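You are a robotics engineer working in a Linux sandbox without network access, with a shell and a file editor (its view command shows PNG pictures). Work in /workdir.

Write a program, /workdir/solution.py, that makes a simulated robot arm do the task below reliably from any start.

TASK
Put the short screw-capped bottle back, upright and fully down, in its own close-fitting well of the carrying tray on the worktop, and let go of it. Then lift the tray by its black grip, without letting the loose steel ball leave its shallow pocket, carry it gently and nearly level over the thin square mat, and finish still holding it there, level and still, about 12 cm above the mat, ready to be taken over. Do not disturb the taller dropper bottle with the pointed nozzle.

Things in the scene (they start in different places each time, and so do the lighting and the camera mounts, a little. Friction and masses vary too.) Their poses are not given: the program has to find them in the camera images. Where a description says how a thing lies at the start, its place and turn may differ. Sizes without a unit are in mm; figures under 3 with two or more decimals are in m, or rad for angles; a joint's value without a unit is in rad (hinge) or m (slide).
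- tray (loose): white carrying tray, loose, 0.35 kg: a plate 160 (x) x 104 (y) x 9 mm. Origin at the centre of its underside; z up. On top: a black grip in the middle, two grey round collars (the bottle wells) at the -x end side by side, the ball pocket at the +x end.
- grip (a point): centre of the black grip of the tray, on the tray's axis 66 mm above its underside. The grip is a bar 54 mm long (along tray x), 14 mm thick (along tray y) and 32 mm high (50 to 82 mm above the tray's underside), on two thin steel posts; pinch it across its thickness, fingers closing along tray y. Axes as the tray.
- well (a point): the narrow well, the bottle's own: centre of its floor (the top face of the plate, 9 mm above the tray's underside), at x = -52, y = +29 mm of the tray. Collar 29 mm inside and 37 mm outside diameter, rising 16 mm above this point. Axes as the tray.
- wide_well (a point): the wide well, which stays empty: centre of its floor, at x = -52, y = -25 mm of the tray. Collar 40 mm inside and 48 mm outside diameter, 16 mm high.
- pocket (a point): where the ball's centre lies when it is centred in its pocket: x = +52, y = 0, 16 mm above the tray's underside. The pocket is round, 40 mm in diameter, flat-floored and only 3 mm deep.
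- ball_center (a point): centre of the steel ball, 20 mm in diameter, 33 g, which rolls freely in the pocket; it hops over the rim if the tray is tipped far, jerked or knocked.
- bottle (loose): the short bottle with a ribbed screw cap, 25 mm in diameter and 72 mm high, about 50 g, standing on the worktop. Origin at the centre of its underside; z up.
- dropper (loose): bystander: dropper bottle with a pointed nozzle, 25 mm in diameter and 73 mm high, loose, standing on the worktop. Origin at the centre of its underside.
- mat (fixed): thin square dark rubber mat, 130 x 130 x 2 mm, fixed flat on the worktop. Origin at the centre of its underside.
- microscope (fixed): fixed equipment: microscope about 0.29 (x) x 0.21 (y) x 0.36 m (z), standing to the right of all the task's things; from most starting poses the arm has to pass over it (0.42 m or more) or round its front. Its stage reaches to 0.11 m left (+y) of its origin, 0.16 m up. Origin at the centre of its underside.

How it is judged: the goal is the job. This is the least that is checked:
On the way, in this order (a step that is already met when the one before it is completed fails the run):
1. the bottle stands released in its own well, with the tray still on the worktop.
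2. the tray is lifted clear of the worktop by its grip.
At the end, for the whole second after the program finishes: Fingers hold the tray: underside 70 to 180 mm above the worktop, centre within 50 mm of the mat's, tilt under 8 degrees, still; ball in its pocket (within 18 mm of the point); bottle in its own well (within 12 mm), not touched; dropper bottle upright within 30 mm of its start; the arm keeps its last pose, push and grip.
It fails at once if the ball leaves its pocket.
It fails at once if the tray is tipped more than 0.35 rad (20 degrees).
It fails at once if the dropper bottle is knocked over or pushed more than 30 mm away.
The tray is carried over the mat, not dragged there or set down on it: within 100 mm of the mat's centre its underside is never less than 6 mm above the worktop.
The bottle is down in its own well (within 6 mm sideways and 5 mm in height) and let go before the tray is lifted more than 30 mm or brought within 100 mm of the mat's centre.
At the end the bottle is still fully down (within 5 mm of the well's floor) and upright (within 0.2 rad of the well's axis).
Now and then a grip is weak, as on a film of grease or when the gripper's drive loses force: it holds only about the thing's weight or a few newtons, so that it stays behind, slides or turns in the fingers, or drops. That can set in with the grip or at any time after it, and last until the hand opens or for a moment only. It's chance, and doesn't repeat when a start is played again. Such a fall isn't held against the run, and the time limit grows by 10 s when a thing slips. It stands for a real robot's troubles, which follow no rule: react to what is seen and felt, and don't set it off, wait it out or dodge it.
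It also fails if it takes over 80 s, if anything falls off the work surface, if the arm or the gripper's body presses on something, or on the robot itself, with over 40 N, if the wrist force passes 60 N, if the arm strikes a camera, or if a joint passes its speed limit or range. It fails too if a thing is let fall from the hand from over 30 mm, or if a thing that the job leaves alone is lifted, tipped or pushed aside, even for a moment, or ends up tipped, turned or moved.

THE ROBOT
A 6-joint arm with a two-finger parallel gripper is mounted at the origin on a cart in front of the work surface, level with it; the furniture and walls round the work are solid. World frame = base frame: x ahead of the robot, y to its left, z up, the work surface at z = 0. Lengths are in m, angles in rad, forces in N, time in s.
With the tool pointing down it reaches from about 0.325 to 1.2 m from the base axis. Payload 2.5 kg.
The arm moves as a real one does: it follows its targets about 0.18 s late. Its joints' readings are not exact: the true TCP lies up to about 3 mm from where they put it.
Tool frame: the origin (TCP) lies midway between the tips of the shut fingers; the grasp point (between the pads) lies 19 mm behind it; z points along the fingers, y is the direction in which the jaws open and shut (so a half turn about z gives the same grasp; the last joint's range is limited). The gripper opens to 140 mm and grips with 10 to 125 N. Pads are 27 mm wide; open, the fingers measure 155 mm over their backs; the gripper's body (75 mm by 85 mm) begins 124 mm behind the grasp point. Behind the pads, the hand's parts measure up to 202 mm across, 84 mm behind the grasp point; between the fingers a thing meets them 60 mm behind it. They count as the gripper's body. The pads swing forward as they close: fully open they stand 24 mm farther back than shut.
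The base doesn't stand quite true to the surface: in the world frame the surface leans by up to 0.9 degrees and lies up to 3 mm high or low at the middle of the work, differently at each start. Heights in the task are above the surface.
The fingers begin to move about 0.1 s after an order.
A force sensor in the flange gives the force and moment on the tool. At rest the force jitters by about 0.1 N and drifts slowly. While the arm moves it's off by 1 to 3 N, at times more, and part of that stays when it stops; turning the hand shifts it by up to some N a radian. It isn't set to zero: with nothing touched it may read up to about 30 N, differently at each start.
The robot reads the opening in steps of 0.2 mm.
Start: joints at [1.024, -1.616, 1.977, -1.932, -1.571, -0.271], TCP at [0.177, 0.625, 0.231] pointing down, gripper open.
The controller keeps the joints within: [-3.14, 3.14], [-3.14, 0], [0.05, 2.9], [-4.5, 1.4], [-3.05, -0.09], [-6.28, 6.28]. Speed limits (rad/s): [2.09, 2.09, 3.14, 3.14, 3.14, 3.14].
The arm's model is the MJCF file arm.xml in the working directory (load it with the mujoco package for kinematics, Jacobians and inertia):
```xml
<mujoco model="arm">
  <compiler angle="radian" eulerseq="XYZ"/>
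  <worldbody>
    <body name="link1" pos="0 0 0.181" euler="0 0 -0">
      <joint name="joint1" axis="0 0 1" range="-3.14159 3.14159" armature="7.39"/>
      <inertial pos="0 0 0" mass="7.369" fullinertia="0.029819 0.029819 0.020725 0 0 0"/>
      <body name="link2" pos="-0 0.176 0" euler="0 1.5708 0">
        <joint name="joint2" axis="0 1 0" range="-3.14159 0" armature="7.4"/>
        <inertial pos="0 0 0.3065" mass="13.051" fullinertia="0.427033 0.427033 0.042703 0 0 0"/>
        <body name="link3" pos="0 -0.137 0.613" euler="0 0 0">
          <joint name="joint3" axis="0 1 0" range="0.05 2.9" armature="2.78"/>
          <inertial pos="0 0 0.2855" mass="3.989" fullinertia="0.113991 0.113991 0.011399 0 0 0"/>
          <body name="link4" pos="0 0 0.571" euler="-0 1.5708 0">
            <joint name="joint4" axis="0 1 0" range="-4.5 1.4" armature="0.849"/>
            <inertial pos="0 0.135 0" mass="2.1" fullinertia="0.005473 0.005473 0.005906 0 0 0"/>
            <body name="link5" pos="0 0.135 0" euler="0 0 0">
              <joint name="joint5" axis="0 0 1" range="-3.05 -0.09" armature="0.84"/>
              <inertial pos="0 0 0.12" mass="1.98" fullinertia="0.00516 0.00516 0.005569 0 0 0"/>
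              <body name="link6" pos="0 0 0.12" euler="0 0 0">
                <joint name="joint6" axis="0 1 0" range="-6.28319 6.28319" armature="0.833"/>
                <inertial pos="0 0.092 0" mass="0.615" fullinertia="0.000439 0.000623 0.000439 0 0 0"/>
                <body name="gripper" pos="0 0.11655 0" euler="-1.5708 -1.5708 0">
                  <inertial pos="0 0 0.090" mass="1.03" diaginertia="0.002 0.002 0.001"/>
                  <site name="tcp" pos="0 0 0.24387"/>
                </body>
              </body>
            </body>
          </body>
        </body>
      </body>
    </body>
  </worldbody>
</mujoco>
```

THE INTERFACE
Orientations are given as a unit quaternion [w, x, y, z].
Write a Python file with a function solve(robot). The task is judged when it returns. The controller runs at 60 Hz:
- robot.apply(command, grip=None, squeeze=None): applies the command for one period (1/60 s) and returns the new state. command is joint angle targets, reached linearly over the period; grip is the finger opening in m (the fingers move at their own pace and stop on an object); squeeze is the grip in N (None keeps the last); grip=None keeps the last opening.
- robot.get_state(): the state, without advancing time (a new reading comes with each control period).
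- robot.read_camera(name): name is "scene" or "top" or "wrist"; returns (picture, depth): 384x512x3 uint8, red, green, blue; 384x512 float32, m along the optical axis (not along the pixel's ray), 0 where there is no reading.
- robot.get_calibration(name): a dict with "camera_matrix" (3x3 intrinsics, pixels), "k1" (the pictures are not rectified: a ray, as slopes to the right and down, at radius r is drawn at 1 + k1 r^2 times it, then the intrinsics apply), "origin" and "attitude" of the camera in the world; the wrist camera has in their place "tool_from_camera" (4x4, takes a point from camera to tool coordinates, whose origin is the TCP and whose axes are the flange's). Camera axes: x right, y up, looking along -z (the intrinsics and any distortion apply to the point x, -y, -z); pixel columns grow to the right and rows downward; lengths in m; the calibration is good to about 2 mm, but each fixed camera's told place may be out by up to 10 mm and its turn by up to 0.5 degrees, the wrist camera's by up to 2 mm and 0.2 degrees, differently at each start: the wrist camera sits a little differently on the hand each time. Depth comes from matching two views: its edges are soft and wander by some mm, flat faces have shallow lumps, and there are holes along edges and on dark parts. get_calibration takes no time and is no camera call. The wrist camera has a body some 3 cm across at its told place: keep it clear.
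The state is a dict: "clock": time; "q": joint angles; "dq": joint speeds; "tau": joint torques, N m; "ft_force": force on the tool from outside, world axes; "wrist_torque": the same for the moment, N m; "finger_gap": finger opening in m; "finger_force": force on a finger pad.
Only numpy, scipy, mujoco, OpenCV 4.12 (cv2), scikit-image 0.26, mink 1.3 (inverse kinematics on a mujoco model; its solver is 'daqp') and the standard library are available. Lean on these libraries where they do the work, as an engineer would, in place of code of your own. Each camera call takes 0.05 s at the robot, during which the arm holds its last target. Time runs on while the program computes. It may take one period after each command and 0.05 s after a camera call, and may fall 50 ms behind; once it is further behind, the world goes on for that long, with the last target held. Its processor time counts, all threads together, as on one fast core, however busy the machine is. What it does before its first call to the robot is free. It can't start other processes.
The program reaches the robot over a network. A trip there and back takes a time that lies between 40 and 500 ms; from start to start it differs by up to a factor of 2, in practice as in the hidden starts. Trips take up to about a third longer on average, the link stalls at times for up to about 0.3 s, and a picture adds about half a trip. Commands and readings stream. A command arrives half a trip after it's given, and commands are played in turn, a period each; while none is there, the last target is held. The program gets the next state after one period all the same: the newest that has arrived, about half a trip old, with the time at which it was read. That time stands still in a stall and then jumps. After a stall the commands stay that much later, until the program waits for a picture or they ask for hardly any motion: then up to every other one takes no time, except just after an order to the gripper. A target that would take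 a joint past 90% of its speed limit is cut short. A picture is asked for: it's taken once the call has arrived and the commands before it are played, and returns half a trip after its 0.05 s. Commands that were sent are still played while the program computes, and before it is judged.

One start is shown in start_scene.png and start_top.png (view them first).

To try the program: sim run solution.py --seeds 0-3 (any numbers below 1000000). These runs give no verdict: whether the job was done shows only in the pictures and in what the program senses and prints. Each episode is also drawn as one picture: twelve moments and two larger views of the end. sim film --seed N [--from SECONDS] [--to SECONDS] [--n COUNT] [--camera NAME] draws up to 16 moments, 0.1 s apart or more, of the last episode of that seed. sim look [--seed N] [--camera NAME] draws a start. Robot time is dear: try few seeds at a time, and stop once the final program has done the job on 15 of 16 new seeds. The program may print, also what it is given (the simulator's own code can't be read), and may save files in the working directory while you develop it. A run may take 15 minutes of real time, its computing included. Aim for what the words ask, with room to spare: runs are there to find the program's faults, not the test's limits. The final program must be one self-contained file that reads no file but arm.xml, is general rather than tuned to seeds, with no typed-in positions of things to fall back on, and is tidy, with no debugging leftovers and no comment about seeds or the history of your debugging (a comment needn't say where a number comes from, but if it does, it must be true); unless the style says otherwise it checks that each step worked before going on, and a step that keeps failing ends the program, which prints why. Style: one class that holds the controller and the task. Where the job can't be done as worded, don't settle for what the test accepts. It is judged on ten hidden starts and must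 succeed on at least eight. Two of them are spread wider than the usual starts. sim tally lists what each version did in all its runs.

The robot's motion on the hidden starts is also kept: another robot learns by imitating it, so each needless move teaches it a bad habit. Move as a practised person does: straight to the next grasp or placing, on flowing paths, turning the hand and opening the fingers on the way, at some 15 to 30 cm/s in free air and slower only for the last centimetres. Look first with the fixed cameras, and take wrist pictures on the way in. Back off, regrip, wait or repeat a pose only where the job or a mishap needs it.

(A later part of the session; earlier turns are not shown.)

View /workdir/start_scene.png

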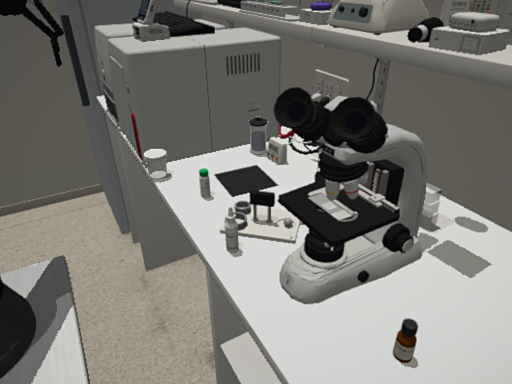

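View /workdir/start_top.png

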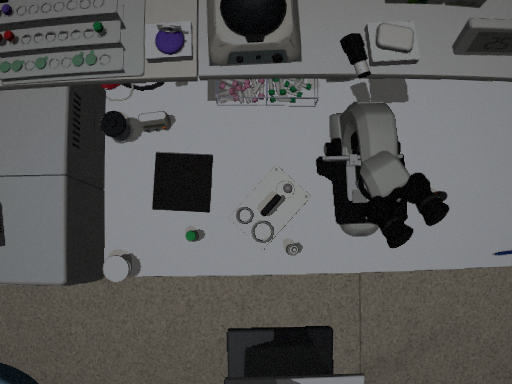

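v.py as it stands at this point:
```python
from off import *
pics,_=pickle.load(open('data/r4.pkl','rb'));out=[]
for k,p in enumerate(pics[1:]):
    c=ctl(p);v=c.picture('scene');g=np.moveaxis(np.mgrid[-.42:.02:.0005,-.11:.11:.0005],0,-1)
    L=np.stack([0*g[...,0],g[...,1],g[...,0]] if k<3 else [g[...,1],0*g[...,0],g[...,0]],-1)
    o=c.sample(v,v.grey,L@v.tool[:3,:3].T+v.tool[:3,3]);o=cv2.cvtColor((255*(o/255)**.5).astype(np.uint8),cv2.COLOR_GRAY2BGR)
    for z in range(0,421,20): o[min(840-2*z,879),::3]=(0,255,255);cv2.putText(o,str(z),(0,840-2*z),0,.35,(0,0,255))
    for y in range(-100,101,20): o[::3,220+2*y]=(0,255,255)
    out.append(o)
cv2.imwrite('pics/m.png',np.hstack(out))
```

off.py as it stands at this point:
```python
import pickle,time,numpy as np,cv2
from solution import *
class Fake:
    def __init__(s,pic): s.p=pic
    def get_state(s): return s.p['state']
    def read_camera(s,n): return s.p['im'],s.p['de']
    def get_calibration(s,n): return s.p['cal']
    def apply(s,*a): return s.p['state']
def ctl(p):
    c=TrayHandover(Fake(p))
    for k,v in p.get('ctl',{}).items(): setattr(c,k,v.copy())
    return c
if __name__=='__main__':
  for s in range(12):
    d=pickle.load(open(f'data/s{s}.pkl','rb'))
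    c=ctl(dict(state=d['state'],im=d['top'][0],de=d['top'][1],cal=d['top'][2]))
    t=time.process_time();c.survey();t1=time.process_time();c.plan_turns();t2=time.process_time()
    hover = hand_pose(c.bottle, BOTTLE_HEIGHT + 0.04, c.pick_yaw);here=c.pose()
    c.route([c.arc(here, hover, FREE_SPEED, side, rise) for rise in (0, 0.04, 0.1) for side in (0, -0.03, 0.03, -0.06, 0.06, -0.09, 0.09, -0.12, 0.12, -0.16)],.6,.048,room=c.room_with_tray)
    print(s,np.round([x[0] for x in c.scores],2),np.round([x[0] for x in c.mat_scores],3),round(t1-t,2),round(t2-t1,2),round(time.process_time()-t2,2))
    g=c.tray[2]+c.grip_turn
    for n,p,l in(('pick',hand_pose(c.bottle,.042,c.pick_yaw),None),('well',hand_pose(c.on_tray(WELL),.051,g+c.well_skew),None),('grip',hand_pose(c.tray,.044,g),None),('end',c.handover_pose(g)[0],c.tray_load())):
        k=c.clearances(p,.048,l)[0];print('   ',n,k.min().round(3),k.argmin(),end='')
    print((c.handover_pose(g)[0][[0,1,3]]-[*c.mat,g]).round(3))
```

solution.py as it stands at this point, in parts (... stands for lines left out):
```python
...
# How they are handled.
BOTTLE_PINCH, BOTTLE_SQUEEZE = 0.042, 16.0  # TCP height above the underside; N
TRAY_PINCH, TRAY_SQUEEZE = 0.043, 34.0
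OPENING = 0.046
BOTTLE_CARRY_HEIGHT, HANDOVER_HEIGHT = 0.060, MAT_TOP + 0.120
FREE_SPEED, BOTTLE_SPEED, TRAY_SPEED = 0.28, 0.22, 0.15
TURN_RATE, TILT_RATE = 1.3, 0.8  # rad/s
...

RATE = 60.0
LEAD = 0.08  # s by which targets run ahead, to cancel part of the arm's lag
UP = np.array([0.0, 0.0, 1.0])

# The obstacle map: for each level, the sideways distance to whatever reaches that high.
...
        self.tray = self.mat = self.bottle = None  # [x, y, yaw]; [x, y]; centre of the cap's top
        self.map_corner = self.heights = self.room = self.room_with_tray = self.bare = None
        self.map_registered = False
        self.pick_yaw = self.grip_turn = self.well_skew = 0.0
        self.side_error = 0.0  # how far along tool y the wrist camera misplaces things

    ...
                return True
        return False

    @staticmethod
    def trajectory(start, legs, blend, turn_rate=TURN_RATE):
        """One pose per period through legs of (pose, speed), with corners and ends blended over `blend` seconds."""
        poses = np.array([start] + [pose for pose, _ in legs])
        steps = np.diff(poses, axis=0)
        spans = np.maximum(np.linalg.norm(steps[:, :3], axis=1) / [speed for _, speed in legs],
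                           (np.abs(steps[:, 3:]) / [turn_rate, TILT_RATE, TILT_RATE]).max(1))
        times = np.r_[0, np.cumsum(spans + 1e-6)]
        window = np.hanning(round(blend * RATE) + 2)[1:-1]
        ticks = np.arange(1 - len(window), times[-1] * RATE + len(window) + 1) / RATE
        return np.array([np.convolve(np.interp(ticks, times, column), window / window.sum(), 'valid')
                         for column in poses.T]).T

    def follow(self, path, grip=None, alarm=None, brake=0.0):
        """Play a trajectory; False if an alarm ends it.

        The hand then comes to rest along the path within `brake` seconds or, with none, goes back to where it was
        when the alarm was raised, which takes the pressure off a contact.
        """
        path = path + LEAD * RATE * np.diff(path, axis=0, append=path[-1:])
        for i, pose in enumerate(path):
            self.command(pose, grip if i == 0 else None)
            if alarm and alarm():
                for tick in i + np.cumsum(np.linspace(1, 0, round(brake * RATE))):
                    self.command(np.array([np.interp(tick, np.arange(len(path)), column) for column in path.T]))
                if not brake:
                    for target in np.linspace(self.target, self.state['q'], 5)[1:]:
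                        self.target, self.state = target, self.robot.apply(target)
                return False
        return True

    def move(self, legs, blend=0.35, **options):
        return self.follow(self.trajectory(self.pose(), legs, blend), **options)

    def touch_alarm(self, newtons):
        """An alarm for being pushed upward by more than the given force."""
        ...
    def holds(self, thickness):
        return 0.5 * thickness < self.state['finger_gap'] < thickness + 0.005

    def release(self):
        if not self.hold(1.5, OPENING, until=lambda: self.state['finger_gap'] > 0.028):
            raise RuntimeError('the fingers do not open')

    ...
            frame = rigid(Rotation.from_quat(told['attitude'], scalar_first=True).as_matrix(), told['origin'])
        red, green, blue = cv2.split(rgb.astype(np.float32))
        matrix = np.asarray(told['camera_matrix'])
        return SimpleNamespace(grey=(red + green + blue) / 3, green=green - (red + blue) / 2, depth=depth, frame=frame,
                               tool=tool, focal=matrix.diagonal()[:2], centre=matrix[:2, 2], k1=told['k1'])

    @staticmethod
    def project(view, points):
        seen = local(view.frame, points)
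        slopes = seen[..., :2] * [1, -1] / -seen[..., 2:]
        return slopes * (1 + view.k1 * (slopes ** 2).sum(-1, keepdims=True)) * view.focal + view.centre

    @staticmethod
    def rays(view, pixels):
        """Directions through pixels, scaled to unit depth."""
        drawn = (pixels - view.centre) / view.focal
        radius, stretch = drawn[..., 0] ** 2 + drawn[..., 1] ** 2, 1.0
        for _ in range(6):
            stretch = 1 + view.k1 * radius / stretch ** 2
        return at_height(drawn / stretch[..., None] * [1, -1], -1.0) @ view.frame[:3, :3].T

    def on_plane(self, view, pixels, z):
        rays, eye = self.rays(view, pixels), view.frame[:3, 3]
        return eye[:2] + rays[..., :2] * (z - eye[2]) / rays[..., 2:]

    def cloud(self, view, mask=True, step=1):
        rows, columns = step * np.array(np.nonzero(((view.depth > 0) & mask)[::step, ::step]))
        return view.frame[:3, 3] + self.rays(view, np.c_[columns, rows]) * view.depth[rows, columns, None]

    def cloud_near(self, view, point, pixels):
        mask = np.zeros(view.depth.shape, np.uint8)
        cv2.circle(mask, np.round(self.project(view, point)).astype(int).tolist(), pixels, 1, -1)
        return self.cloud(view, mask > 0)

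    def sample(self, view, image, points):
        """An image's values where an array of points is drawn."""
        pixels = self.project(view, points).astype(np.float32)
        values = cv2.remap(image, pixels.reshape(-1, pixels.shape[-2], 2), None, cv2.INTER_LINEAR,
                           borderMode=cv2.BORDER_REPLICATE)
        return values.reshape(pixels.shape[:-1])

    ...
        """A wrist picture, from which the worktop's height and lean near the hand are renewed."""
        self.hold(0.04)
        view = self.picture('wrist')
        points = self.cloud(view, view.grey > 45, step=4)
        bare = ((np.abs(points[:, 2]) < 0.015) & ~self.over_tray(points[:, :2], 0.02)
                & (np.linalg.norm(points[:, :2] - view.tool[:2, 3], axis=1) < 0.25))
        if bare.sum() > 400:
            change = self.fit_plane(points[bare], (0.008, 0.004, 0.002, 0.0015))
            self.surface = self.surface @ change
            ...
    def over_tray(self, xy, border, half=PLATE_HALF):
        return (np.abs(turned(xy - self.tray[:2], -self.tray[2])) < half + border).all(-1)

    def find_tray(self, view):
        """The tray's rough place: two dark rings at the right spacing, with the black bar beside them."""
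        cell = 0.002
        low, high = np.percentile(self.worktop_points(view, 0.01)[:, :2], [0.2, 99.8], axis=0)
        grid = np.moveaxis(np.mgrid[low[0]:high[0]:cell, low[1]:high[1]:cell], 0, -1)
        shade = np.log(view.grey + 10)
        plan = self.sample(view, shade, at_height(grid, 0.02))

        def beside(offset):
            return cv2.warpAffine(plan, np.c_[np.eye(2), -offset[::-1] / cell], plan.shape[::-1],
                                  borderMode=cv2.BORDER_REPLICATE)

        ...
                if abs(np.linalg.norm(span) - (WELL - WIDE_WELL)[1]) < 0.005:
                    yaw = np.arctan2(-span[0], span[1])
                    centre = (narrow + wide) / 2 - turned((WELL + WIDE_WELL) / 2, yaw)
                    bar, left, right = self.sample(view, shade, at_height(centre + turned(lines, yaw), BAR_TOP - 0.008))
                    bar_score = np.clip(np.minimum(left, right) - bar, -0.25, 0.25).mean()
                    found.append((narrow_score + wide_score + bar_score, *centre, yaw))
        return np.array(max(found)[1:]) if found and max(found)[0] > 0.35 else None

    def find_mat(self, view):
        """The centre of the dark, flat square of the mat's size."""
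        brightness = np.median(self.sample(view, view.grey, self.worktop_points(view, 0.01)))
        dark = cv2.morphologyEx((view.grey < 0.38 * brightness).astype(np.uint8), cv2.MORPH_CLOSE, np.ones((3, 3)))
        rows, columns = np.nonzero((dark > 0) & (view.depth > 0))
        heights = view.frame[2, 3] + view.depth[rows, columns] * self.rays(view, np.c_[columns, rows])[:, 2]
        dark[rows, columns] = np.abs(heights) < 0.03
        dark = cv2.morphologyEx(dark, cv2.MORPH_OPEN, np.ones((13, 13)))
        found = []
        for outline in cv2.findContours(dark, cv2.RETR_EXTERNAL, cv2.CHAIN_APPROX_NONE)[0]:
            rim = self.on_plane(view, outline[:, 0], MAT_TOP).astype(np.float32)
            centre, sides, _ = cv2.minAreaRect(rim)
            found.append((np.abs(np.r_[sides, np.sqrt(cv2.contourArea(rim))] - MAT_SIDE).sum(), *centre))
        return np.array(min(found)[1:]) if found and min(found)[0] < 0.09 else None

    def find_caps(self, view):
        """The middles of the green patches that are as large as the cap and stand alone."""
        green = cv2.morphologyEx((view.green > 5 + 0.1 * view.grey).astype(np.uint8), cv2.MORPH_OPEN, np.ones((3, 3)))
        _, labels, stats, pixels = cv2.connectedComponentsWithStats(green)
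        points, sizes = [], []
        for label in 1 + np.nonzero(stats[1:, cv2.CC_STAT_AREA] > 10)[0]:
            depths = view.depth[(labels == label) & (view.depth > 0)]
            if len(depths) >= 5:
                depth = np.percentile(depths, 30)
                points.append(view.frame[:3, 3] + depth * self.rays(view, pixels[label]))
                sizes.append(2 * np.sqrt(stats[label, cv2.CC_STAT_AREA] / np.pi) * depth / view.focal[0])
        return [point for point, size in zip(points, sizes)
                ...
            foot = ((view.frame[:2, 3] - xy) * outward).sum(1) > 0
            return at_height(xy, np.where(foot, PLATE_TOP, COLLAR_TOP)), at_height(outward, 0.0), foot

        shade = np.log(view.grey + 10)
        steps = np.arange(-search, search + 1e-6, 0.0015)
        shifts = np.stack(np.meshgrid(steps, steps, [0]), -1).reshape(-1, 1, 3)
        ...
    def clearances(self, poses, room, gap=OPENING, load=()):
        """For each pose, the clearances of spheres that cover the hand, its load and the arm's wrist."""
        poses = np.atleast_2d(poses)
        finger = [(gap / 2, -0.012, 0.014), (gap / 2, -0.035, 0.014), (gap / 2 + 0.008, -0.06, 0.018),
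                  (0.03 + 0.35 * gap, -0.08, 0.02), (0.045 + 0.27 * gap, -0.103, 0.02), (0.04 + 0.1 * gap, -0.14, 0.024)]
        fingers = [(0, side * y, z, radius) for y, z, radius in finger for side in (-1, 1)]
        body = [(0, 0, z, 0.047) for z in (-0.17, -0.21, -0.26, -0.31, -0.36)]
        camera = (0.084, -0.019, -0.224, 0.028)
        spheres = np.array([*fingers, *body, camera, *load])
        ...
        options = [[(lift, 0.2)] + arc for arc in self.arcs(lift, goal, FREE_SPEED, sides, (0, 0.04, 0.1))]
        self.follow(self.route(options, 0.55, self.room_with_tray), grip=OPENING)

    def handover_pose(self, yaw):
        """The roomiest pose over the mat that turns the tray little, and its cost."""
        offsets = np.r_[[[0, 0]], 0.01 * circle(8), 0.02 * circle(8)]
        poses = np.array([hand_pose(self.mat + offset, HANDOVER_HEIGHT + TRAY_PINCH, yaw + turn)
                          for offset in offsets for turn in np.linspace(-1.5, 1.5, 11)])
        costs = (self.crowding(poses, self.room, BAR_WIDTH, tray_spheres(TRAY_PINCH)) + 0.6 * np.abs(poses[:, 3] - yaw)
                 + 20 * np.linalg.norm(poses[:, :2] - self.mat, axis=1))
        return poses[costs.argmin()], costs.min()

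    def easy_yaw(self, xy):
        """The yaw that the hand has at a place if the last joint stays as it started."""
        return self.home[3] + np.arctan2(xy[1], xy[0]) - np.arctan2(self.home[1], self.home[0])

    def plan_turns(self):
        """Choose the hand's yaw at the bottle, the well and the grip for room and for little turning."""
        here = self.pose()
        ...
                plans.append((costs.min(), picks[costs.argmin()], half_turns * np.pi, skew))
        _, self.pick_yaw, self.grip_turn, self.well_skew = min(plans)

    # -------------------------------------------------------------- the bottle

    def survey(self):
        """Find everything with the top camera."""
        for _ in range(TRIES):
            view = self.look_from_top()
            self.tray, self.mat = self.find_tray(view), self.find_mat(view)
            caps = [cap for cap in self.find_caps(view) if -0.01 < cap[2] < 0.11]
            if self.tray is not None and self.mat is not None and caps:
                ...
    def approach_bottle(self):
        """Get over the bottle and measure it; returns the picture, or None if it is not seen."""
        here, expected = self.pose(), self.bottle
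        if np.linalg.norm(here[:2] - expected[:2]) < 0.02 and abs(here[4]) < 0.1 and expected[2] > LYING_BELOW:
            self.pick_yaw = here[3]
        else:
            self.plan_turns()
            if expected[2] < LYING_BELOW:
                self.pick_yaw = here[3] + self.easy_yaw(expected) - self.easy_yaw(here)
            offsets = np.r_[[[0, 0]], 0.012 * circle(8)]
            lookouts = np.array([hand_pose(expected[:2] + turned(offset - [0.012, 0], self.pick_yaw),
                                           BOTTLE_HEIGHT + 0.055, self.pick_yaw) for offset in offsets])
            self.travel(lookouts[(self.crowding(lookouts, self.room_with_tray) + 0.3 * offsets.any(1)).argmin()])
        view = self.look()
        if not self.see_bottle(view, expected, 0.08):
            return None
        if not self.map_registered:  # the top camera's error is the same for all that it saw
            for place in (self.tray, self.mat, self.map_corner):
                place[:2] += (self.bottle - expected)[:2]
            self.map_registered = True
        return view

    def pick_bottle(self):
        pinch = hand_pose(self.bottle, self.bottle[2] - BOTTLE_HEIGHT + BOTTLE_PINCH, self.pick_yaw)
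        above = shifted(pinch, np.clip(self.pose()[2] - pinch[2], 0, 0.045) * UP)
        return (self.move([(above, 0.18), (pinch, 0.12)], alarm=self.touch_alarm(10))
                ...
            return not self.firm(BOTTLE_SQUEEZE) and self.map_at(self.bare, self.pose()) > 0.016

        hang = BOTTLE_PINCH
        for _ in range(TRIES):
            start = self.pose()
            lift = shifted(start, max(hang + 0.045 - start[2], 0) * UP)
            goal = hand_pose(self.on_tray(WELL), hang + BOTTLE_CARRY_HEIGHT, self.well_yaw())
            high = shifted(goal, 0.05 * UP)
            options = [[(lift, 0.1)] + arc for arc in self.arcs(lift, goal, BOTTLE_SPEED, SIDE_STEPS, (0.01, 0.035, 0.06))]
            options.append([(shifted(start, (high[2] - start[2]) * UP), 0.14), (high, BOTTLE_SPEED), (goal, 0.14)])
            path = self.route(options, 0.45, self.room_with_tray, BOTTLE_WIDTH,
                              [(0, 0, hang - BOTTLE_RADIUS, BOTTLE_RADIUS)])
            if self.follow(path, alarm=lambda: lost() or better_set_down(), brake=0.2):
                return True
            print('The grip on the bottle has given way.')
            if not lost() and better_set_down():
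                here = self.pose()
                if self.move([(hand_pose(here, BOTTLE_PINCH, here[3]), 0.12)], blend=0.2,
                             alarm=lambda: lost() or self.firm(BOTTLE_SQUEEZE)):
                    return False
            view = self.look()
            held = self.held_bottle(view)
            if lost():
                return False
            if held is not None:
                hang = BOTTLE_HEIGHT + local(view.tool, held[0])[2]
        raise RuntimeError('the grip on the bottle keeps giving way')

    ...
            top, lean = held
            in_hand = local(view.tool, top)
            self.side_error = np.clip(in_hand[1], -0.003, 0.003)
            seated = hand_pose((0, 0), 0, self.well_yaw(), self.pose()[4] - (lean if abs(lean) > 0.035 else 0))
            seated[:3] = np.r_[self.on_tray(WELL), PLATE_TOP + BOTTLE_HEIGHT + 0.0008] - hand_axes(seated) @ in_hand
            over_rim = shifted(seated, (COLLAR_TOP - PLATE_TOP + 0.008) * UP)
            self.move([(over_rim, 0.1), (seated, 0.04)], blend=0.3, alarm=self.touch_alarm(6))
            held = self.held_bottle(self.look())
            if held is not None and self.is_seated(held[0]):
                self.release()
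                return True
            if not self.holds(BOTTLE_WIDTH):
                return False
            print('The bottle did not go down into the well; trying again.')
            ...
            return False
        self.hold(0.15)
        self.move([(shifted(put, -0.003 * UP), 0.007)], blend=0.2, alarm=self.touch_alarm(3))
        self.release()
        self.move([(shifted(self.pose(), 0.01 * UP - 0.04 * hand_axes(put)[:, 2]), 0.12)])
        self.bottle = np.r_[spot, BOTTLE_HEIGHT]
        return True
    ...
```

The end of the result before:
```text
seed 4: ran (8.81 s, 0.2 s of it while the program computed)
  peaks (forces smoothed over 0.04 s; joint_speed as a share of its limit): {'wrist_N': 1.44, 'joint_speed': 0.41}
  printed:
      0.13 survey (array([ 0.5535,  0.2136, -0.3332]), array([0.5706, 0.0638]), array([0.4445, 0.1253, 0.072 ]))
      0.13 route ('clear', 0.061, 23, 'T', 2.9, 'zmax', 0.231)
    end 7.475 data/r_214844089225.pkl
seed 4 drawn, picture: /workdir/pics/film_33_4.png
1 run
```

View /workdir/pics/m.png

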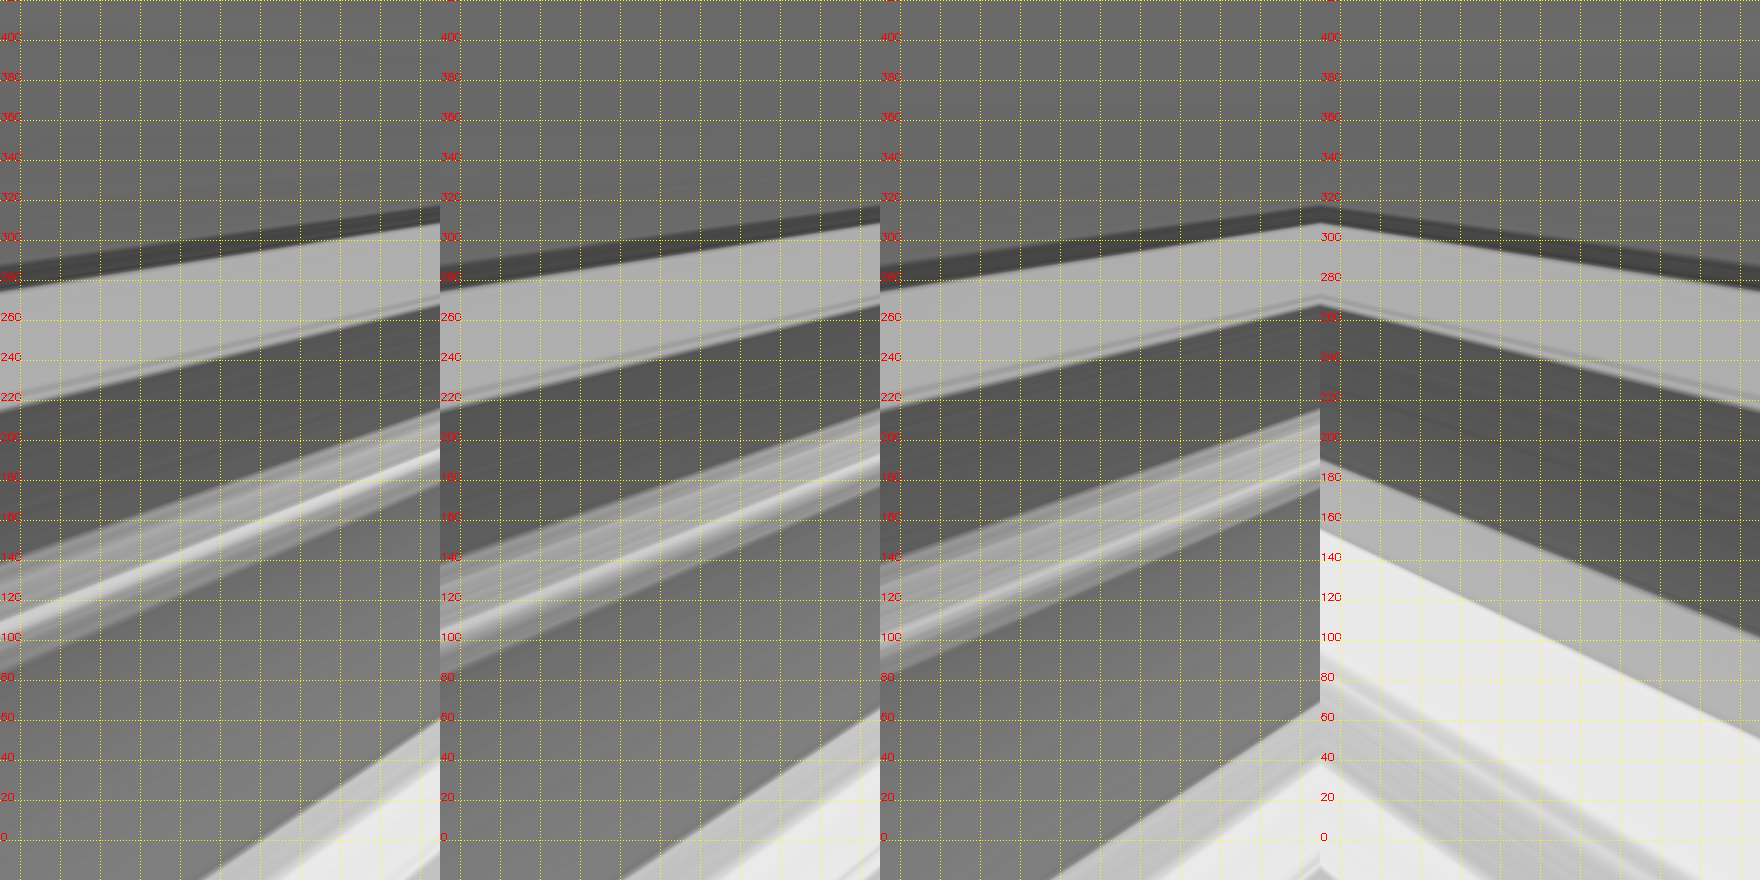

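```bash
cd /workdir; sed -i 's/if k<3 else/if k==3 else/; s/pics\[1:\]):/pics[1:]):\n    if k in(1,2): continue/' v.py; python v.py
```

View /workdir/pics/m.png

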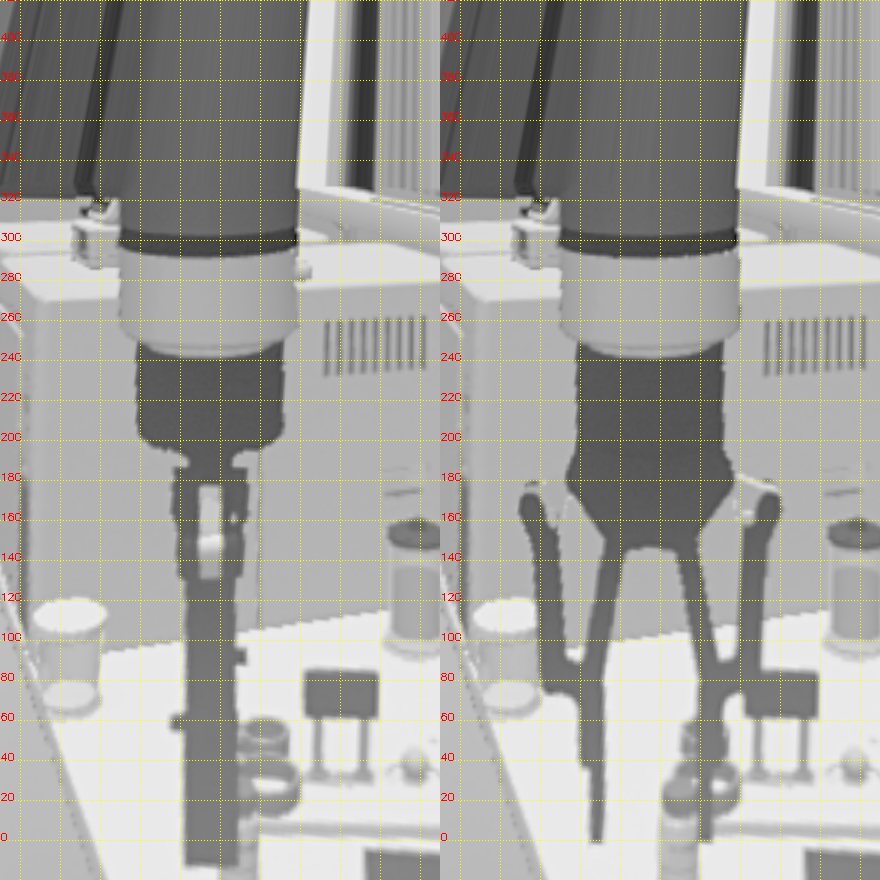

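```bash
cd /workdir; python - <<'E'
s=open('solution.py').read()
def rep(a,b):
    global s
    assert s.count(a)==1,a
    s=s.replace(a,b)
def between(a,b,new):
    global s
    i=s.index(a);j=s.index(b,i);s=s[:i]+new+s[j:]
between("        finger = [(gap","        fingers = [","""        finger = [(gap / 2 + 0.002, -0.012, 0.0135), (gap / 2 + 0.002, -0.035, 0.0135), (gap / 2 + 0.003, -0.06, 0.014),
                  (gap / 2 + 0.018, -0.082, 0.015), (gap / 4 + 0.034, -0.125, 0.016), (0.048, -0.168, 0.019)]
""")
rep("body = [(0, 0, z, 0.047) for z in (-0.17, -0.21, -0.26, -0.31, -0.36)]","body = [(0, 0, z, 0.038) for z in (-0.19, -0.225)] + [(0, 0, z, 0.046) for z in (-0.265, -0.31, -0.36)]")
rep("OPENING = 0.046\n","OPENING, RELEASE_OPENING = 0.046, 0.038\n")
rep("""    def release(self):
        if not self.hold(1.5, OPENING,""","""    def release(self, opening=RELEASE_OPENING):
        if not self.hold(1.5, opening,""")
rep("""        self.release()
        here = self.pose()
        below""","""        self.release(OPENING)
        here = self.pose()
        below""")
rep("self.pick_yaw = self.grip_turn = self.well_skew = 0.0","""self.pick_yaw = self.slant = 0.0  # the hand's yaw at the bottle, and its pitch while handling it
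        self.grip_turn = self.well_skew = 0.0  # its yaw at the grip, from the tray's; at the well, from that""")
# plane fit leaves out the mat
between("        points = self.cloud(view, view.grey > 45","        if bare.sum()","""        points = self.cloud(view, step=4)
        xy = points[:, :2]
        bare = ((np.abs(points[:, 2]) < 0.015) & (np.linalg.norm(xy - view.tool[:2, 3], axis=1) < 0.25)
                & ~self.over_tray(xy, 0.02) & (np.linalg.norm(xy - self.mat, axis=1) > 0.09))
""")
between("    def find_tray(","        def beside",'''    def plan_view(self, view, z):
        """A grid over the visible worktop, and the picture's log brightness on it at the given height."""
        low, high = np.percentile(self.worktop_points(view, 0.01)[:, :2], [0.2, 99.8], axis=0) + [[-0.02], [0.02]]
        grid = np.moveaxis(np.mgrid[low[0]:high[0]:PLAN_CELL, low[1]:high[1]:PLAN_CELL], 0, -1)
        return grid, self.sample(view, view.shade, at_height(grid, z))

    def find_tray(self, view):
        """The tray's rough place: two dark rings at the right spacing, with the black bar beside them."""
        grid, plan = self.plan_view(view, COLLAR_TOP - 0.005)

''')
rep("-offset[::-1] / cell]","-offset[::-1] / PLAN_CELL]")
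rep("""                    bar, left, right = self.sample(view, shade, at_height(centre + turned(lines, yaw), BAR_TOP - 0.008))""",
"""                    stripes = at_height(centre + turned(lines, yaw), BAR_TOP - 0.008)
                    bar, left, right = self.sample(view, view.shade, stripes)""")
rep("        shade = np.log(view.grey + 10)\n","")
s=s.replace("self.sample(view, shade,","self.sample(view, view.shade,")
between("        return SimpleNamespace(grey=","    @staticmethod","""        grey = (red + green + blue) / 3
        return SimpleNamespace(grey=grey, shade=np.log(grey + 10), green=green - (red + blue) / 2, depth=depth,
                               frame=frame, tool=tool, focal=matrix.diagonal()[:2], centre=matrix[:2, 2], k1=told['k1'])

""")
rep("UP = np.array","PLAN_CELL = 0.002  # resolution at which the tray and the mat are searched for\nUP = np.array")
between("    def find_mat(","    def find_caps(",'''    def find_mat(self, view):
        """The centre of the flat square of the mat's size that is darker than its surroundings on all sides."""
        grid, plan = self.plan_view(view, MAT_TOP)
        ground = at_height(grid, MAT_TOP)
        depths = self.sample(view, cv2.dilate(view.depth, np.ones((7, 7))), ground)
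        flat = np.abs(depths + local(view.frame, ground)[..., 2]) < 0.04
        dark = plan < np.median(plan[flat]) - 0.1
        likely = cv2.blur((flat & dark).astype(np.float32), (45, 45), borderType=cv2.BORDER_CONSTANT) > 0.55
        centres = 2 * np.argwhere(likely[::2, ::2])
        if not len(centres):
            return None
        border = round(MAT_SIDE / PLAN_CELL)
        padded = np.pad(plan, border, 'edge')
        strides = np.array([padded.shape[1], 1])
        sides = [np.concatenate([turned([(MAT_SIDE / 2 + off, y) for y in np.linspace(-0.054, 0.054, 7)], angle)
                                 for angle in np.arange(4) * np.pi / 2]) for off in (-0.004, 0.004)]
        scores = []
        for angle in np.radians(np.arange(0, 90, 5)):
            offsets = np.round(turned(sides, angle) / PLAN_CELL).astype(int) @ strides
            inside, outside = padded.ravel()[((centres + border) @ strides)[:, None] + offsets[:, None]]
            scores.append(np.clip(outside - inside, -0.1, 0.3).mean(1))
        scores = np.max(scores, 0)
        return grid[tuple(centres[scores.argmax()])] if scores.max() > 0.17 else None

''')
between("    def handover_pose(","        return poses[costs",'''    def handover_pose(self, yaw):
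        """The roomiest pose over the mat that is near its centre and turns the tray little, and its cost."""
        poses = np.array([hand_pose(self.mat + offset, HANDOVER_HEIGHT + TRAY_PINCH, yaw + turn)
                          for offset in np.r_[[[0, 0]], 0.016 * circle(8), 0.032 * circle(8)]
                          for turn in np.linspace(-1.6, 1.6, 11)])
        costs = (self.crowding(poses, self.room, BAR_WIDTH, tray_spheres(TRAY_PINCH)) + 0.6 * np.abs(poses[:, 3] - yaw)
                 + 1500 * ((poses[:, :2] - self.mat) ** 2).sum(1))
''')
between("    def plan_turns(","    # -------------------------------------------------------------- the bottle",'''    @staticmethod
    def bottle_pose(top, yaw, slant):
        """The hand pose that pinches an upright bottle whose top is at the given point."""
        return hand_pose(top[:2] - turned([0.02 * np.tan(slant), 0], yaw), top[2] - BOTTLE_HEIGHT + BOTTLE_PINCH,
                         yaw, slant)

    def plan_turns(self):
        """Choose how the hand is turned and slanted at the bottle, the well and the grip: for room, then for ease."""
        def crowding_down_to(poses, room):
            return sum(self.crowding(shifted(np.array(poses), up * UP), room) for up in (0, 0.06))

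        here = self.pose()
        now = here[3] + self.easy_yaw(self.bottle) - self.easy_yaw(here)
        picks = self.easy_yaw(self.bottle) + np.linspace(-np.pi, np.pi, 37)
        skews = np.array([0, -0.4, -0.8, -1.2, -1.57, 1.57, 1.94])  # these keep the fingers off the bar
        turns = np.pi * (np.round((self.easy_yaw(self.tray) - self.tray[2]) / np.pi) + np.array([-1, 0, 1]))
        grips = [hand_pose(self.tray, TRAY_PINCH, self.tray[2] + turn) for turn in turns]
        at_grips = crowding_down_to(grips, self.room) + [self.handover_pose(grip[3])[1] for grip in grips]
        seat = np.r_[self.on_tray(WELL), PLATE_TOP + BOTTLE_HEIGHT]
        plans = []
        for slant in (0, 0.15, 0.3):
            at_picks = (crowding_down_to([self.bottle_pose(self.bottle, yaw, slant) for yaw in picks], self.room_with_tray)
                        + 0.03 * np.abs(picks - now) + 0.02 * (picks - now) ** 2)
            for turn, grip, at_grip in zip(turns, grips, at_grips):
                wells = np.array([self.bottle_pose(seat, grip[3] + skew, slant) for skew in skews])
                at_wells = (crowding_down_to(wells, self.room) + 0.5 * np.abs(skews)
                            + self.crowding(shifted((wells + grip) / 2, 0.05 * UP), self.room))
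                swings = np.abs(wells[:, 3] - picks[:, None])
                costs = at_picks[:, None] + at_wells + at_grip + 2.5 * slant + 0.1 * swings + 0.02 * swings ** 2
                pick, skew = np.unravel_index(costs.argmin(), costs.shape)
                plans.append((costs.min(), picks[pick], slant, turn, skews[skew]))
        _, self.pick_yaw, self.slant, self.grip_turn, self.well_skew = min(plans)

''')
between("        if np.linalg.norm(here[:2] - expected[:2])","        view = self.look()",'''        if expected[2] < LYING_BELOW:
            self.travel(hand_pose(expected[:2] - turned([0.03, 0], here[3]), 0.13, here[3]))
        elif np.linalg.norm(here[:2] - expected[:2]) < 0.02 and abs(here[4] - self.slant) < 0.05:
            self.pick_yaw = here[3]
        else:
            self.plan_turns()
            offsets = np.r_[[[0, 0]], 0.012 * circle(8)]
            lookouts = np.array([hand_pose(expected[:2] + turned(offset - [0.012, 0], self.pick_yaw),
                                           BOTTLE_HEIGHT + 0.055, self.pick_yaw, self.slant) for offset in offsets])
            self.travel(lookouts[(self.crowding(lookouts, self.room_with_tray) + 0.3 * offsets.any(1)).argmin()])
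''')
rep("pinch = hand_pose(self.bottle, self.bottle[2] - BOTTLE_HEIGHT + BOTTLE_PINCH, self.pick_yaw)","pinch = self.bottle_pose(self.bottle, self.pick_yaw, self.slant)")
rep("goal = hand_pose(self.on_tray(WELL), hang + BOTTLE_CARRY_HEIGHT, self.well_yaw())",
"""goal = self.bottle_pose(np.r_[self.on_tray(WELL), BOTTLE_HEIGHT], self.well_yaw(), self.slant)
            goal[2] = hang + BOTTLE_CARRY_HEIGHT""")
rep("""            path = self.route(options, 0.45, self.room_with_tray, BOTTLE_WIDTH,
                              [(0, 0, hang - BOTTLE_RADIUS, BOTTLE_RADIUS)])""","""            bottom = (*((BOTTLE_RADIUS - hang) * UP @ hand_axes(goal)), BOTTLE_RADIUS)
            path = self.route(options, 0.45, self.room_with_tray, BOTTLE_WIDTH, [bottom])""")
rep("hand_pose(here, BOTTLE_PINCH, here[3]), 0.12)","hand_pose(here, BOTTLE_PINCH, *here[3:5]), 0.12)")
rep("hang = BOTTLE_HEIGHT + local(view.tool, held[0])[2]","hang = BOTTLE_HEIGHT + view.tool[2, 3] - held[0][2]")
rep("""        for _ in range(TRIES):
            view = self.look()
            if not self.holds(BOTTLE_WIDTH):""","""        for attempt in range(TRIES):
            view = self.look()
            if not self.holds(BOTTLE_WIDTH):""")
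rep("""            seated = hand_pose((0, 0), 0, self.well_yaw(), self.pose()[4] - (lean if abs(lean) > 0.035 else 0))
""","""            if abs(lean) < 0.035 and not attempt:  # within the depth picture's noise
                lean = 0.0
            seated = hand_pose((0, 0), 0, self.well_yaw(), self.pose()[4] - lean)
""")
open('solution.py','w').write(s)
w=open('wrap.txt').read().replace("self.grip_turn,self.well_skew])","self.grip_turn,self.well_skew,self.slant])");open('wrap.txt','w').write(w)
E
cat > v.py <<'E'
from off import *
np.set_printoptions(suppress=True,precision=3,linewidth=200)
pics,_=pickle.load(open('data/r12.pkl','rb'));p=dict(pics[0]);p['ctl']={}
ref=p['im'];sift=cv2.SIFT_create();k0,d0=sift.detectAndCompute(cv2.cvtColor(ref,cv2.COLOR_RGB2GRAY),None)
c=ctl(p);v0=c.look_from_top()
px=np.moveaxis(np.indices((384,512))[::-1],0,-1);flat=(-v0.frame[2,3]/c.rays(v0,px)[...,2]).astype('f')
box=np.zeros((384,512),bool);box[125:265,135:325]=1
v0.depth=np.where(box,flat,v0.depth).astype('f')
R=[];old={int(r[0]):r for r in np.load('R.npy')};T=0
for s in range(100,180):
    im=cv2.imread(f'looks/{s}.png')[...,::-1].copy();k,d=sift.detectAndCompute(cv2.cvtColor(im,cv2.COLOR_RGB2GRAY),None)
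    m=[a for a,b in cv2.BFMatcher().knnMatch(d,d0,2) if a.distance<.75*b.distance]
    A,_=cv2.estimateAffinePartial2D(np.float32([k[a.queryIdx].pt for a in m]),np.float32([k0[a.trainIdx].pt for a in m]))
    w=cv2.warpAffine(im,A,(512,384)).astype('f');v0.grey=w.mean(2);v0.shade=np.log(v0.grey+10);v0.green=w[...,1]-(w[...,0]+w[...,2])/2
    t=c.find_tray(v0);t0=time.time();mat=c.find_mat(v0);T=max(T,time.time()-t0);caps=[c.on_plane(v0,c.project(v0,k),.072) for k in c.find_caps(v0) if k[0]<.72 and k[2]<.11]
    if t is None or mat is None or len(caps)!=1: print(s,t,mat,caps);continue
    if s not in old or np.linalg.norm(mat-old[s][6:8])>.007: print(s,mat,old[s][6:8] if s in old else None)
    u=c.project(v0,[*caps[0],.072]).round().astype(int);q=(v0.green-5-.1*v0.grey)[u[1]-1:u[1]+2,u[0]-1:u[0]+2].mean()
    if q<25: print('pale cap',s,q)
    c.tray=t;R.append([s,*t,*c.on_tray(WELL),*mat,*caps[0]])
np.save('R2.npy',R);print(T)
E
python v.py
cat > mc.py <<'E'
from off import *
import sys
np.set_printoptions(suppress=True,precision=3,linewidth=200)
d=pickle.load(open('data/s4.pkl','rb'));P=dict(state=d['state'],im=d['top'][0],de=d['top'][1],cal=d['top'][2])
c0=ctl(P);c0.survey();H=c0.heights.copy();g=c0.map_grid();H[(H<.11)&(H>0)&(g[...,0]<.66)&(g[...,0]>.39)&(g[...,1]>-.03)&(g[...,1]<.35)]=0
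room=np.array([c0.map_distances(H<l) for l in MAP_LEVELS])
R=np.load('R2.npy');W=float(sys.argv[1]);mean=R.mean(0)
class C(TrayHandover):
    def follow(s,path,grip=None,**k):
        cl=s.clearances(path[::2],s.room,s.gap,s.load).min(0);s.rec.append((cl.min(),int(cl.argmin())));s.T+=len(path)/60
        for p in path[::6]: s.command(p);s.q.append(s.target)
        s.command(path[-1]);return True
    def pinch(s,t,q): s.gap=t;s.load=tray_spheres(.043) if t<.02 else ();return True
    def look(s): return None
    def see_bottle(s,*a): return True
    def holds(s,t): return True
    def firm(s,t): return True
    def check_cargo(s,*a): pass
    def fit_held_tray(s,v): return SimpleNamespace(hang=.043,pitch=0,tilt=0)
for r in R:
    x=mean+(r-mean)*W;c=C(Fake(P));c.tray=np.r_[x[1:3],r[3]];c.mat=x[6:8].copy();c.bottle=np.r_[x[8:10],.072]
    c.map_corner=MAP_CORNER.copy();c.heights=H;c.room=room;c.map_tray();c.rec=[];c.gap=OPENING;c.load=();c.T=0;c.q=[]
    corners=c.on_tray(PLATE_HALF*[[1,1],[1,-1],[-1,1],[-1,-1],[0,1],[0,-1],[1,0],[-1,0]])
    if W>1 and (c.map_at(room[0],corners).min()<.008 or c.map_at(room[0],c.bottle)<.035 or c.map_at(room[0],c.mat)<.05): continue
    try:
        c.approach_bottle();c.pick_bottle();c.carry_bottle()
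        c.move([(shifted(c.pose(),-.051*UP),.1)]);c.gap=RELEASE_OPENING;c.grip_tray();c.carry_tray()
    except RuntimeError as e: print('ERR',int(r[0]),e,c.rec,c.tray,c.mat,c.bottle);continue
    m=min(c.rec)[0];q=np.array(c.q)
    if m<.014 or abs(q[:,5]).max()>5: print(int(r[0]),' '.join('%d/%d'%(1e3*a,b) for a,b in c.rec),'slant',c.slant,'skew',c.well_skew,'T %.1f'%c.T,'q6 %.1f'%abs(q[:,5]).max(),'tray',c.tray,'mat',c.mat,'off',c.pose()[:2]-c.mat,'b',c.bottle[:2])
E
python mc.py 1; echo; python mc.py 1.3
```

```text
102 [0.583 0.021] None
107 [0.615 0.001] [0.969 0.08 ]
115 [0.503 0.297] [0.969 0.078]
120 [0.603 0.005] [0.968 0.074]
176 [0.651 0.021] [0.968 0.076]
177 [0.607 0.301] [0.969 0.08 ]
pale cap 177 19.814816
0.06558704376220703
102 46/17 31/3 26/0 26/0 26/0 11/18 slant 0.15 skew 0.0 T 12.7 q6 2.6 tray [ 0.578  0.319 -1.534] mat [0.583 0.021] off [0.    0.016] b [0.474 0.029]
103 30/1 -9/0 -13/0 86/21 40/17 28/38 slant 0 skew 0.0 T 11.6 q6 2.1 tray [0.605 0.111 0.675] mat [0.595 0.293] off [-0. -0.] b [ 0.466 -0.039]
104 31/1 -1/1 -13/1 32/10 31/0 23/18 slant 0.15 skew -0.4 T 13.2 q6 2.1 tray [ 0.558  0.31  -0.514] mat [0.563 0.085] off [ 0. -0.] b [ 0.445 -0.053]
105 51/8 137/21 80/17 80/17 62/14 7/18 slant 0 skew 0.0 T 10.4 q6 1.5 tray [0.59  0.315 1.88 ] mat [0.659 0.125] off [-0.016  0.   ] b [0.479 0.151]
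106 55/7 60/8 38/14 38/14 -2/11 -4/20 slant 0 skew 1.57 T 12.0 q6 3.4 tray [0.669 0.113 1.648] mat [0.603 0.305] off [-0. -0.] b [0.534 0.034]
107 51/8 87/17 53/11 52/14 52/14 11/30 slant 0 skew 0.0 T 11.7 q6 2.8 tray [ 0.524  0.295 -2.052] mat [0.615 0.001] off [0.    0.032] b [0.514 0.096]
109 32/7 92/6 24/11 24/11 24/11 0/20 slant 0 skew 0.0 T 11.0 q6 2.3 tray [0.643 0.135 2.138] mat [0.491 0.297] off [0. 0.] b [0.488 0.08 ]
114 29/9 118/17 78/14 78/14 48/14 0/20 slant 0 skew 0.0 T 10.8 q6 2.8 tray [ 0.636  0.09  -0.514] mat [0.495 0.345] off [ 0.    -0.016] b [0.517 0.23 ]
115 63/7 66/1 50/1 41/7 36/7 11/20 slant 0 skew 0.0 T 10.8 q6 1.7 tray [0.583 0.062 1.424] mat [0.503 0.297] off [-0. -0.] b [0.448 0.047]
117 21/0 0/1 -7/1 23/0 23/1 3/18 slant 0.3 skew -0.8 T 13.7 q6 3.4 tray [ 0.632  0.216 -2.513] mat [0.531 0.033] off [-0.  0.] b [ 0.44  -0.052]
123 44/9 132/21 32/1 32/1 33/1 7/36 slant 0.15 skew -0.8 T 11.4 q6 4.1 tray [ 0.622  0.06  -2.412] mat [0.539 0.301] off [0. 0.] b [0.553 0.149]
128 52/6 95/0 63/6 47/8 31/21 8/33 slant 0 skew 0.0 T 10.9 q6 2.8 tray [0.62  0.039 0.381] mat [0.607 0.193] off [-0. -0.] b [0.426 0.089]
129 36/7 42/0 26/14 26/14 26/14 3/20 slant 0 skew 0.0 T 11.0 q6 2.6 tray [0.626 0.204 2.575] mat [0.495 0.313] off [-0. -0.] b [0.514 0.016]
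132 37/9 67/23 14/1 14/1 2/10 2/10 slant 0.3 skew -1.57 T 11.6 q6 4.7 tray [ 0.661  0.132 -1.686] mat [0.535 0.197] off [-0.  0.] b [0.426 0.121]
141 41/7 36/0 45/0 53/21 31/21 0/19 slant 0 skew 0.0 T 10.6 q6 3.4 tray [0.646 0.035 0.038] mat [0.607 0.193] off [-0.  0.] b [0.477 0.031]
144 46/17 31/0 31/0 66/21 49/10 6/18 slant 0 skew 0.0 T 10.8 q6 2.6 tray [0.629 0.083 0.651] mat [0.539 0.229] off [0. 0.] b [0.471 0.005]
152 35/9 69/1 16/1 14/1 15/1 -1/19 slant 0.15 skew 0.0 T 10.8 q6 1.7 tray [0.642 0.041 1.46 ] mat [0.531 0.221] off [ 0. -0.] b [0.521 0.038]
156 43/8 108/21 43/0 43/0 41/6 4/36 slant 0.15 skew -0.8 T 11.7 q6 2.6 tray [ 0.619  0.059 -1.951] mat [0.607 0.305] off [-0.  0.] b [0.526 0.159]
157 32/9 150/21 24/1 24/1 23/1 3/19 slant 0.15 skew 0.0 T 10.6 q6 1.8 tray [0.604 0.049 1.534] mat [0.571 0.233] off [0. 0.] b [0.474 0.13 ]
160 39/23 12/1 4/0 38/0 38/0 23/18 slant 0.15 skew -0.4 T 13.1 q6 2.8 tray [ 0.611  0.151 -2.409] mat [0.527 0.297] off [-0. -0.] b [ 0.423 -0.043]
161 29/7 91/21 44/0 28/21 -10/11 -10/11 slant 0 skew 1.94 T 12.5 q6 3.8 tray [0.671 0.073 1.571] mat [0.539 0.301] off [0. 0.] b [0.555 0.118]
162 37/8 86/6 38/0 38/0 5/11 1/20 slant 0.15 skew 1.57 T 12.3 q6 4.4 tray [ 0.656  0.147 -1.308] mat [0.483 0.165] off [0. 0.] b [0.453 0.083]
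163 40/7 112/17 34/11 34/11 34/11 7/20 slant 0 skew 0.0 T 10.2 q6 2.2 tray [0.634 0.248 2.085] mat [0.527 0.093] off [-0. -0.] b [0.53  0.214]
166 39/7 64/0 70/0 69/21 31/21 7/20 slant 0 skew 0.0 T 10.5 q6 2.9 tray [ 0.622  0.039 -0.464] mat [0.543 0.197] off [ 0. -0.] b [0.484 0.054]
168 57/1 34/0 29/11 29/11 17/11 7/20 slant 0 skew 0.0 T 11.9 q6 3.4 tray [0.646 0.194 1.844] mat [0.599 0.021] off [0.    0.016] b [0.473 0.008]
170 48/7 116/23 45/11 45/11 45/11 11/18 slant 0 skew 0.0 T 10.6 q6 2.2 tray [ 0.615  0.069 -1.156] mat [0.487 0.189] off [0. 0.] b [0.431 0.106]
176 42/7 103/17 25/11 25/11 25/11 3/20 slant 0 skew -0.8 T 10.7 q6 2.5 tray [ 0.636  0.208 -1.225] mat [0.651 0.021] off [-0.011  0.011] b [0.492 0.208]
178 54/7 95/6 57/6 44/6 17/6 0/30 slant 0 skew 0.0 T 10.5 q6 3.4 tray [ 0.636  0.016 -0.037] mat [0.563 0.193] off [0. 0.] b [0.494 0.094]

101 44/9 113/23 61/11 61/11 49/11 7/20 slant 0 skew 0.0 T 11.1 q6 2.7 tray [ 0.627  0.087 -0.812] mat [0.497 0.366] off [ 0.    -0.032] b [0.412 0.155]
116 55/7 103/0 102/0 128/17 72/17 7/20 slant 0 skew 0.0 T 10.9 q6 3.1 tray [0.51  0.253 1.916] mat [0.637 0.012] off [-0.011  0.011] b [0.441 0.08 ]
121 41/7 148/21 60/17 60/17 48/17 11/18 slant 0 skew 0.0 T 11.1 q6 1.8 tray [ 0.511  0.305 -2.843] mat [0.653 0.043] off [-0.011  0.011] b [0.479 0.178]
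122 28/7 81/21 24/17 19/17 19/17 7/20 slant 0 skew 0.0 T 11.7 q6 3.2 tray [ 0.592  0.248 -1.19 ] mat [0.637 0.012] off [-0.011  0.011] b [0.517 0.069]
127 29/6 138/21 33/1 12/1 12/1 0/18 slant 0.15 skew -0.8 T 11.7 q6 1.5 tray [ 0.494  0.319 -0.346] mat [0.653 0.101] off [-0.016  0.   ] b [0.503 0.225]
131 44/8 117/23 26/1 26/1 10/10 15/18 slant 0.15 skew -1.57 T 12.7 q6 1.9 tray [ 0.547  0.345 -0.074] mat [0.658 0.153] off [-0.016  0.   ] b [0.401 0.224]
134 60/0 34/0 29/0 34/6 18/6 -1/33 slant 0 skew 0.0 T 11.4 q6 3.8 tray [0.614 0.021 0.381] mat [0.492 0.184] off [0. 0.] b [0.436 0.004]
150 46/8 129/23 97/10 97/10 41/10 7/18 slant 0 skew 0.0 T 11.3 q6 3.0 tray [0.632 0.223 0.866] mat [0.637 0.017] off [-0.011  0.011] b [0.401 0.221]
159 66/17 73/1 23/1 23/1 21/1 8/19 slant 0.15 skew 0.0 T 11.1 q6 2.4 tray [0.553 0.038 2.149] mat [0.461 0.251] off [-0.  0.] b [0.422 0.067]
174 41/8 140/23 64/17 64/17 38/21 3/37 slant 0 skew 0.0 T 10.6 q6 1.3 tray [ 0.578  0.043 -1.141] mat [0.528 0.283] off [-0.  0.] b [0.437 0.176]
```

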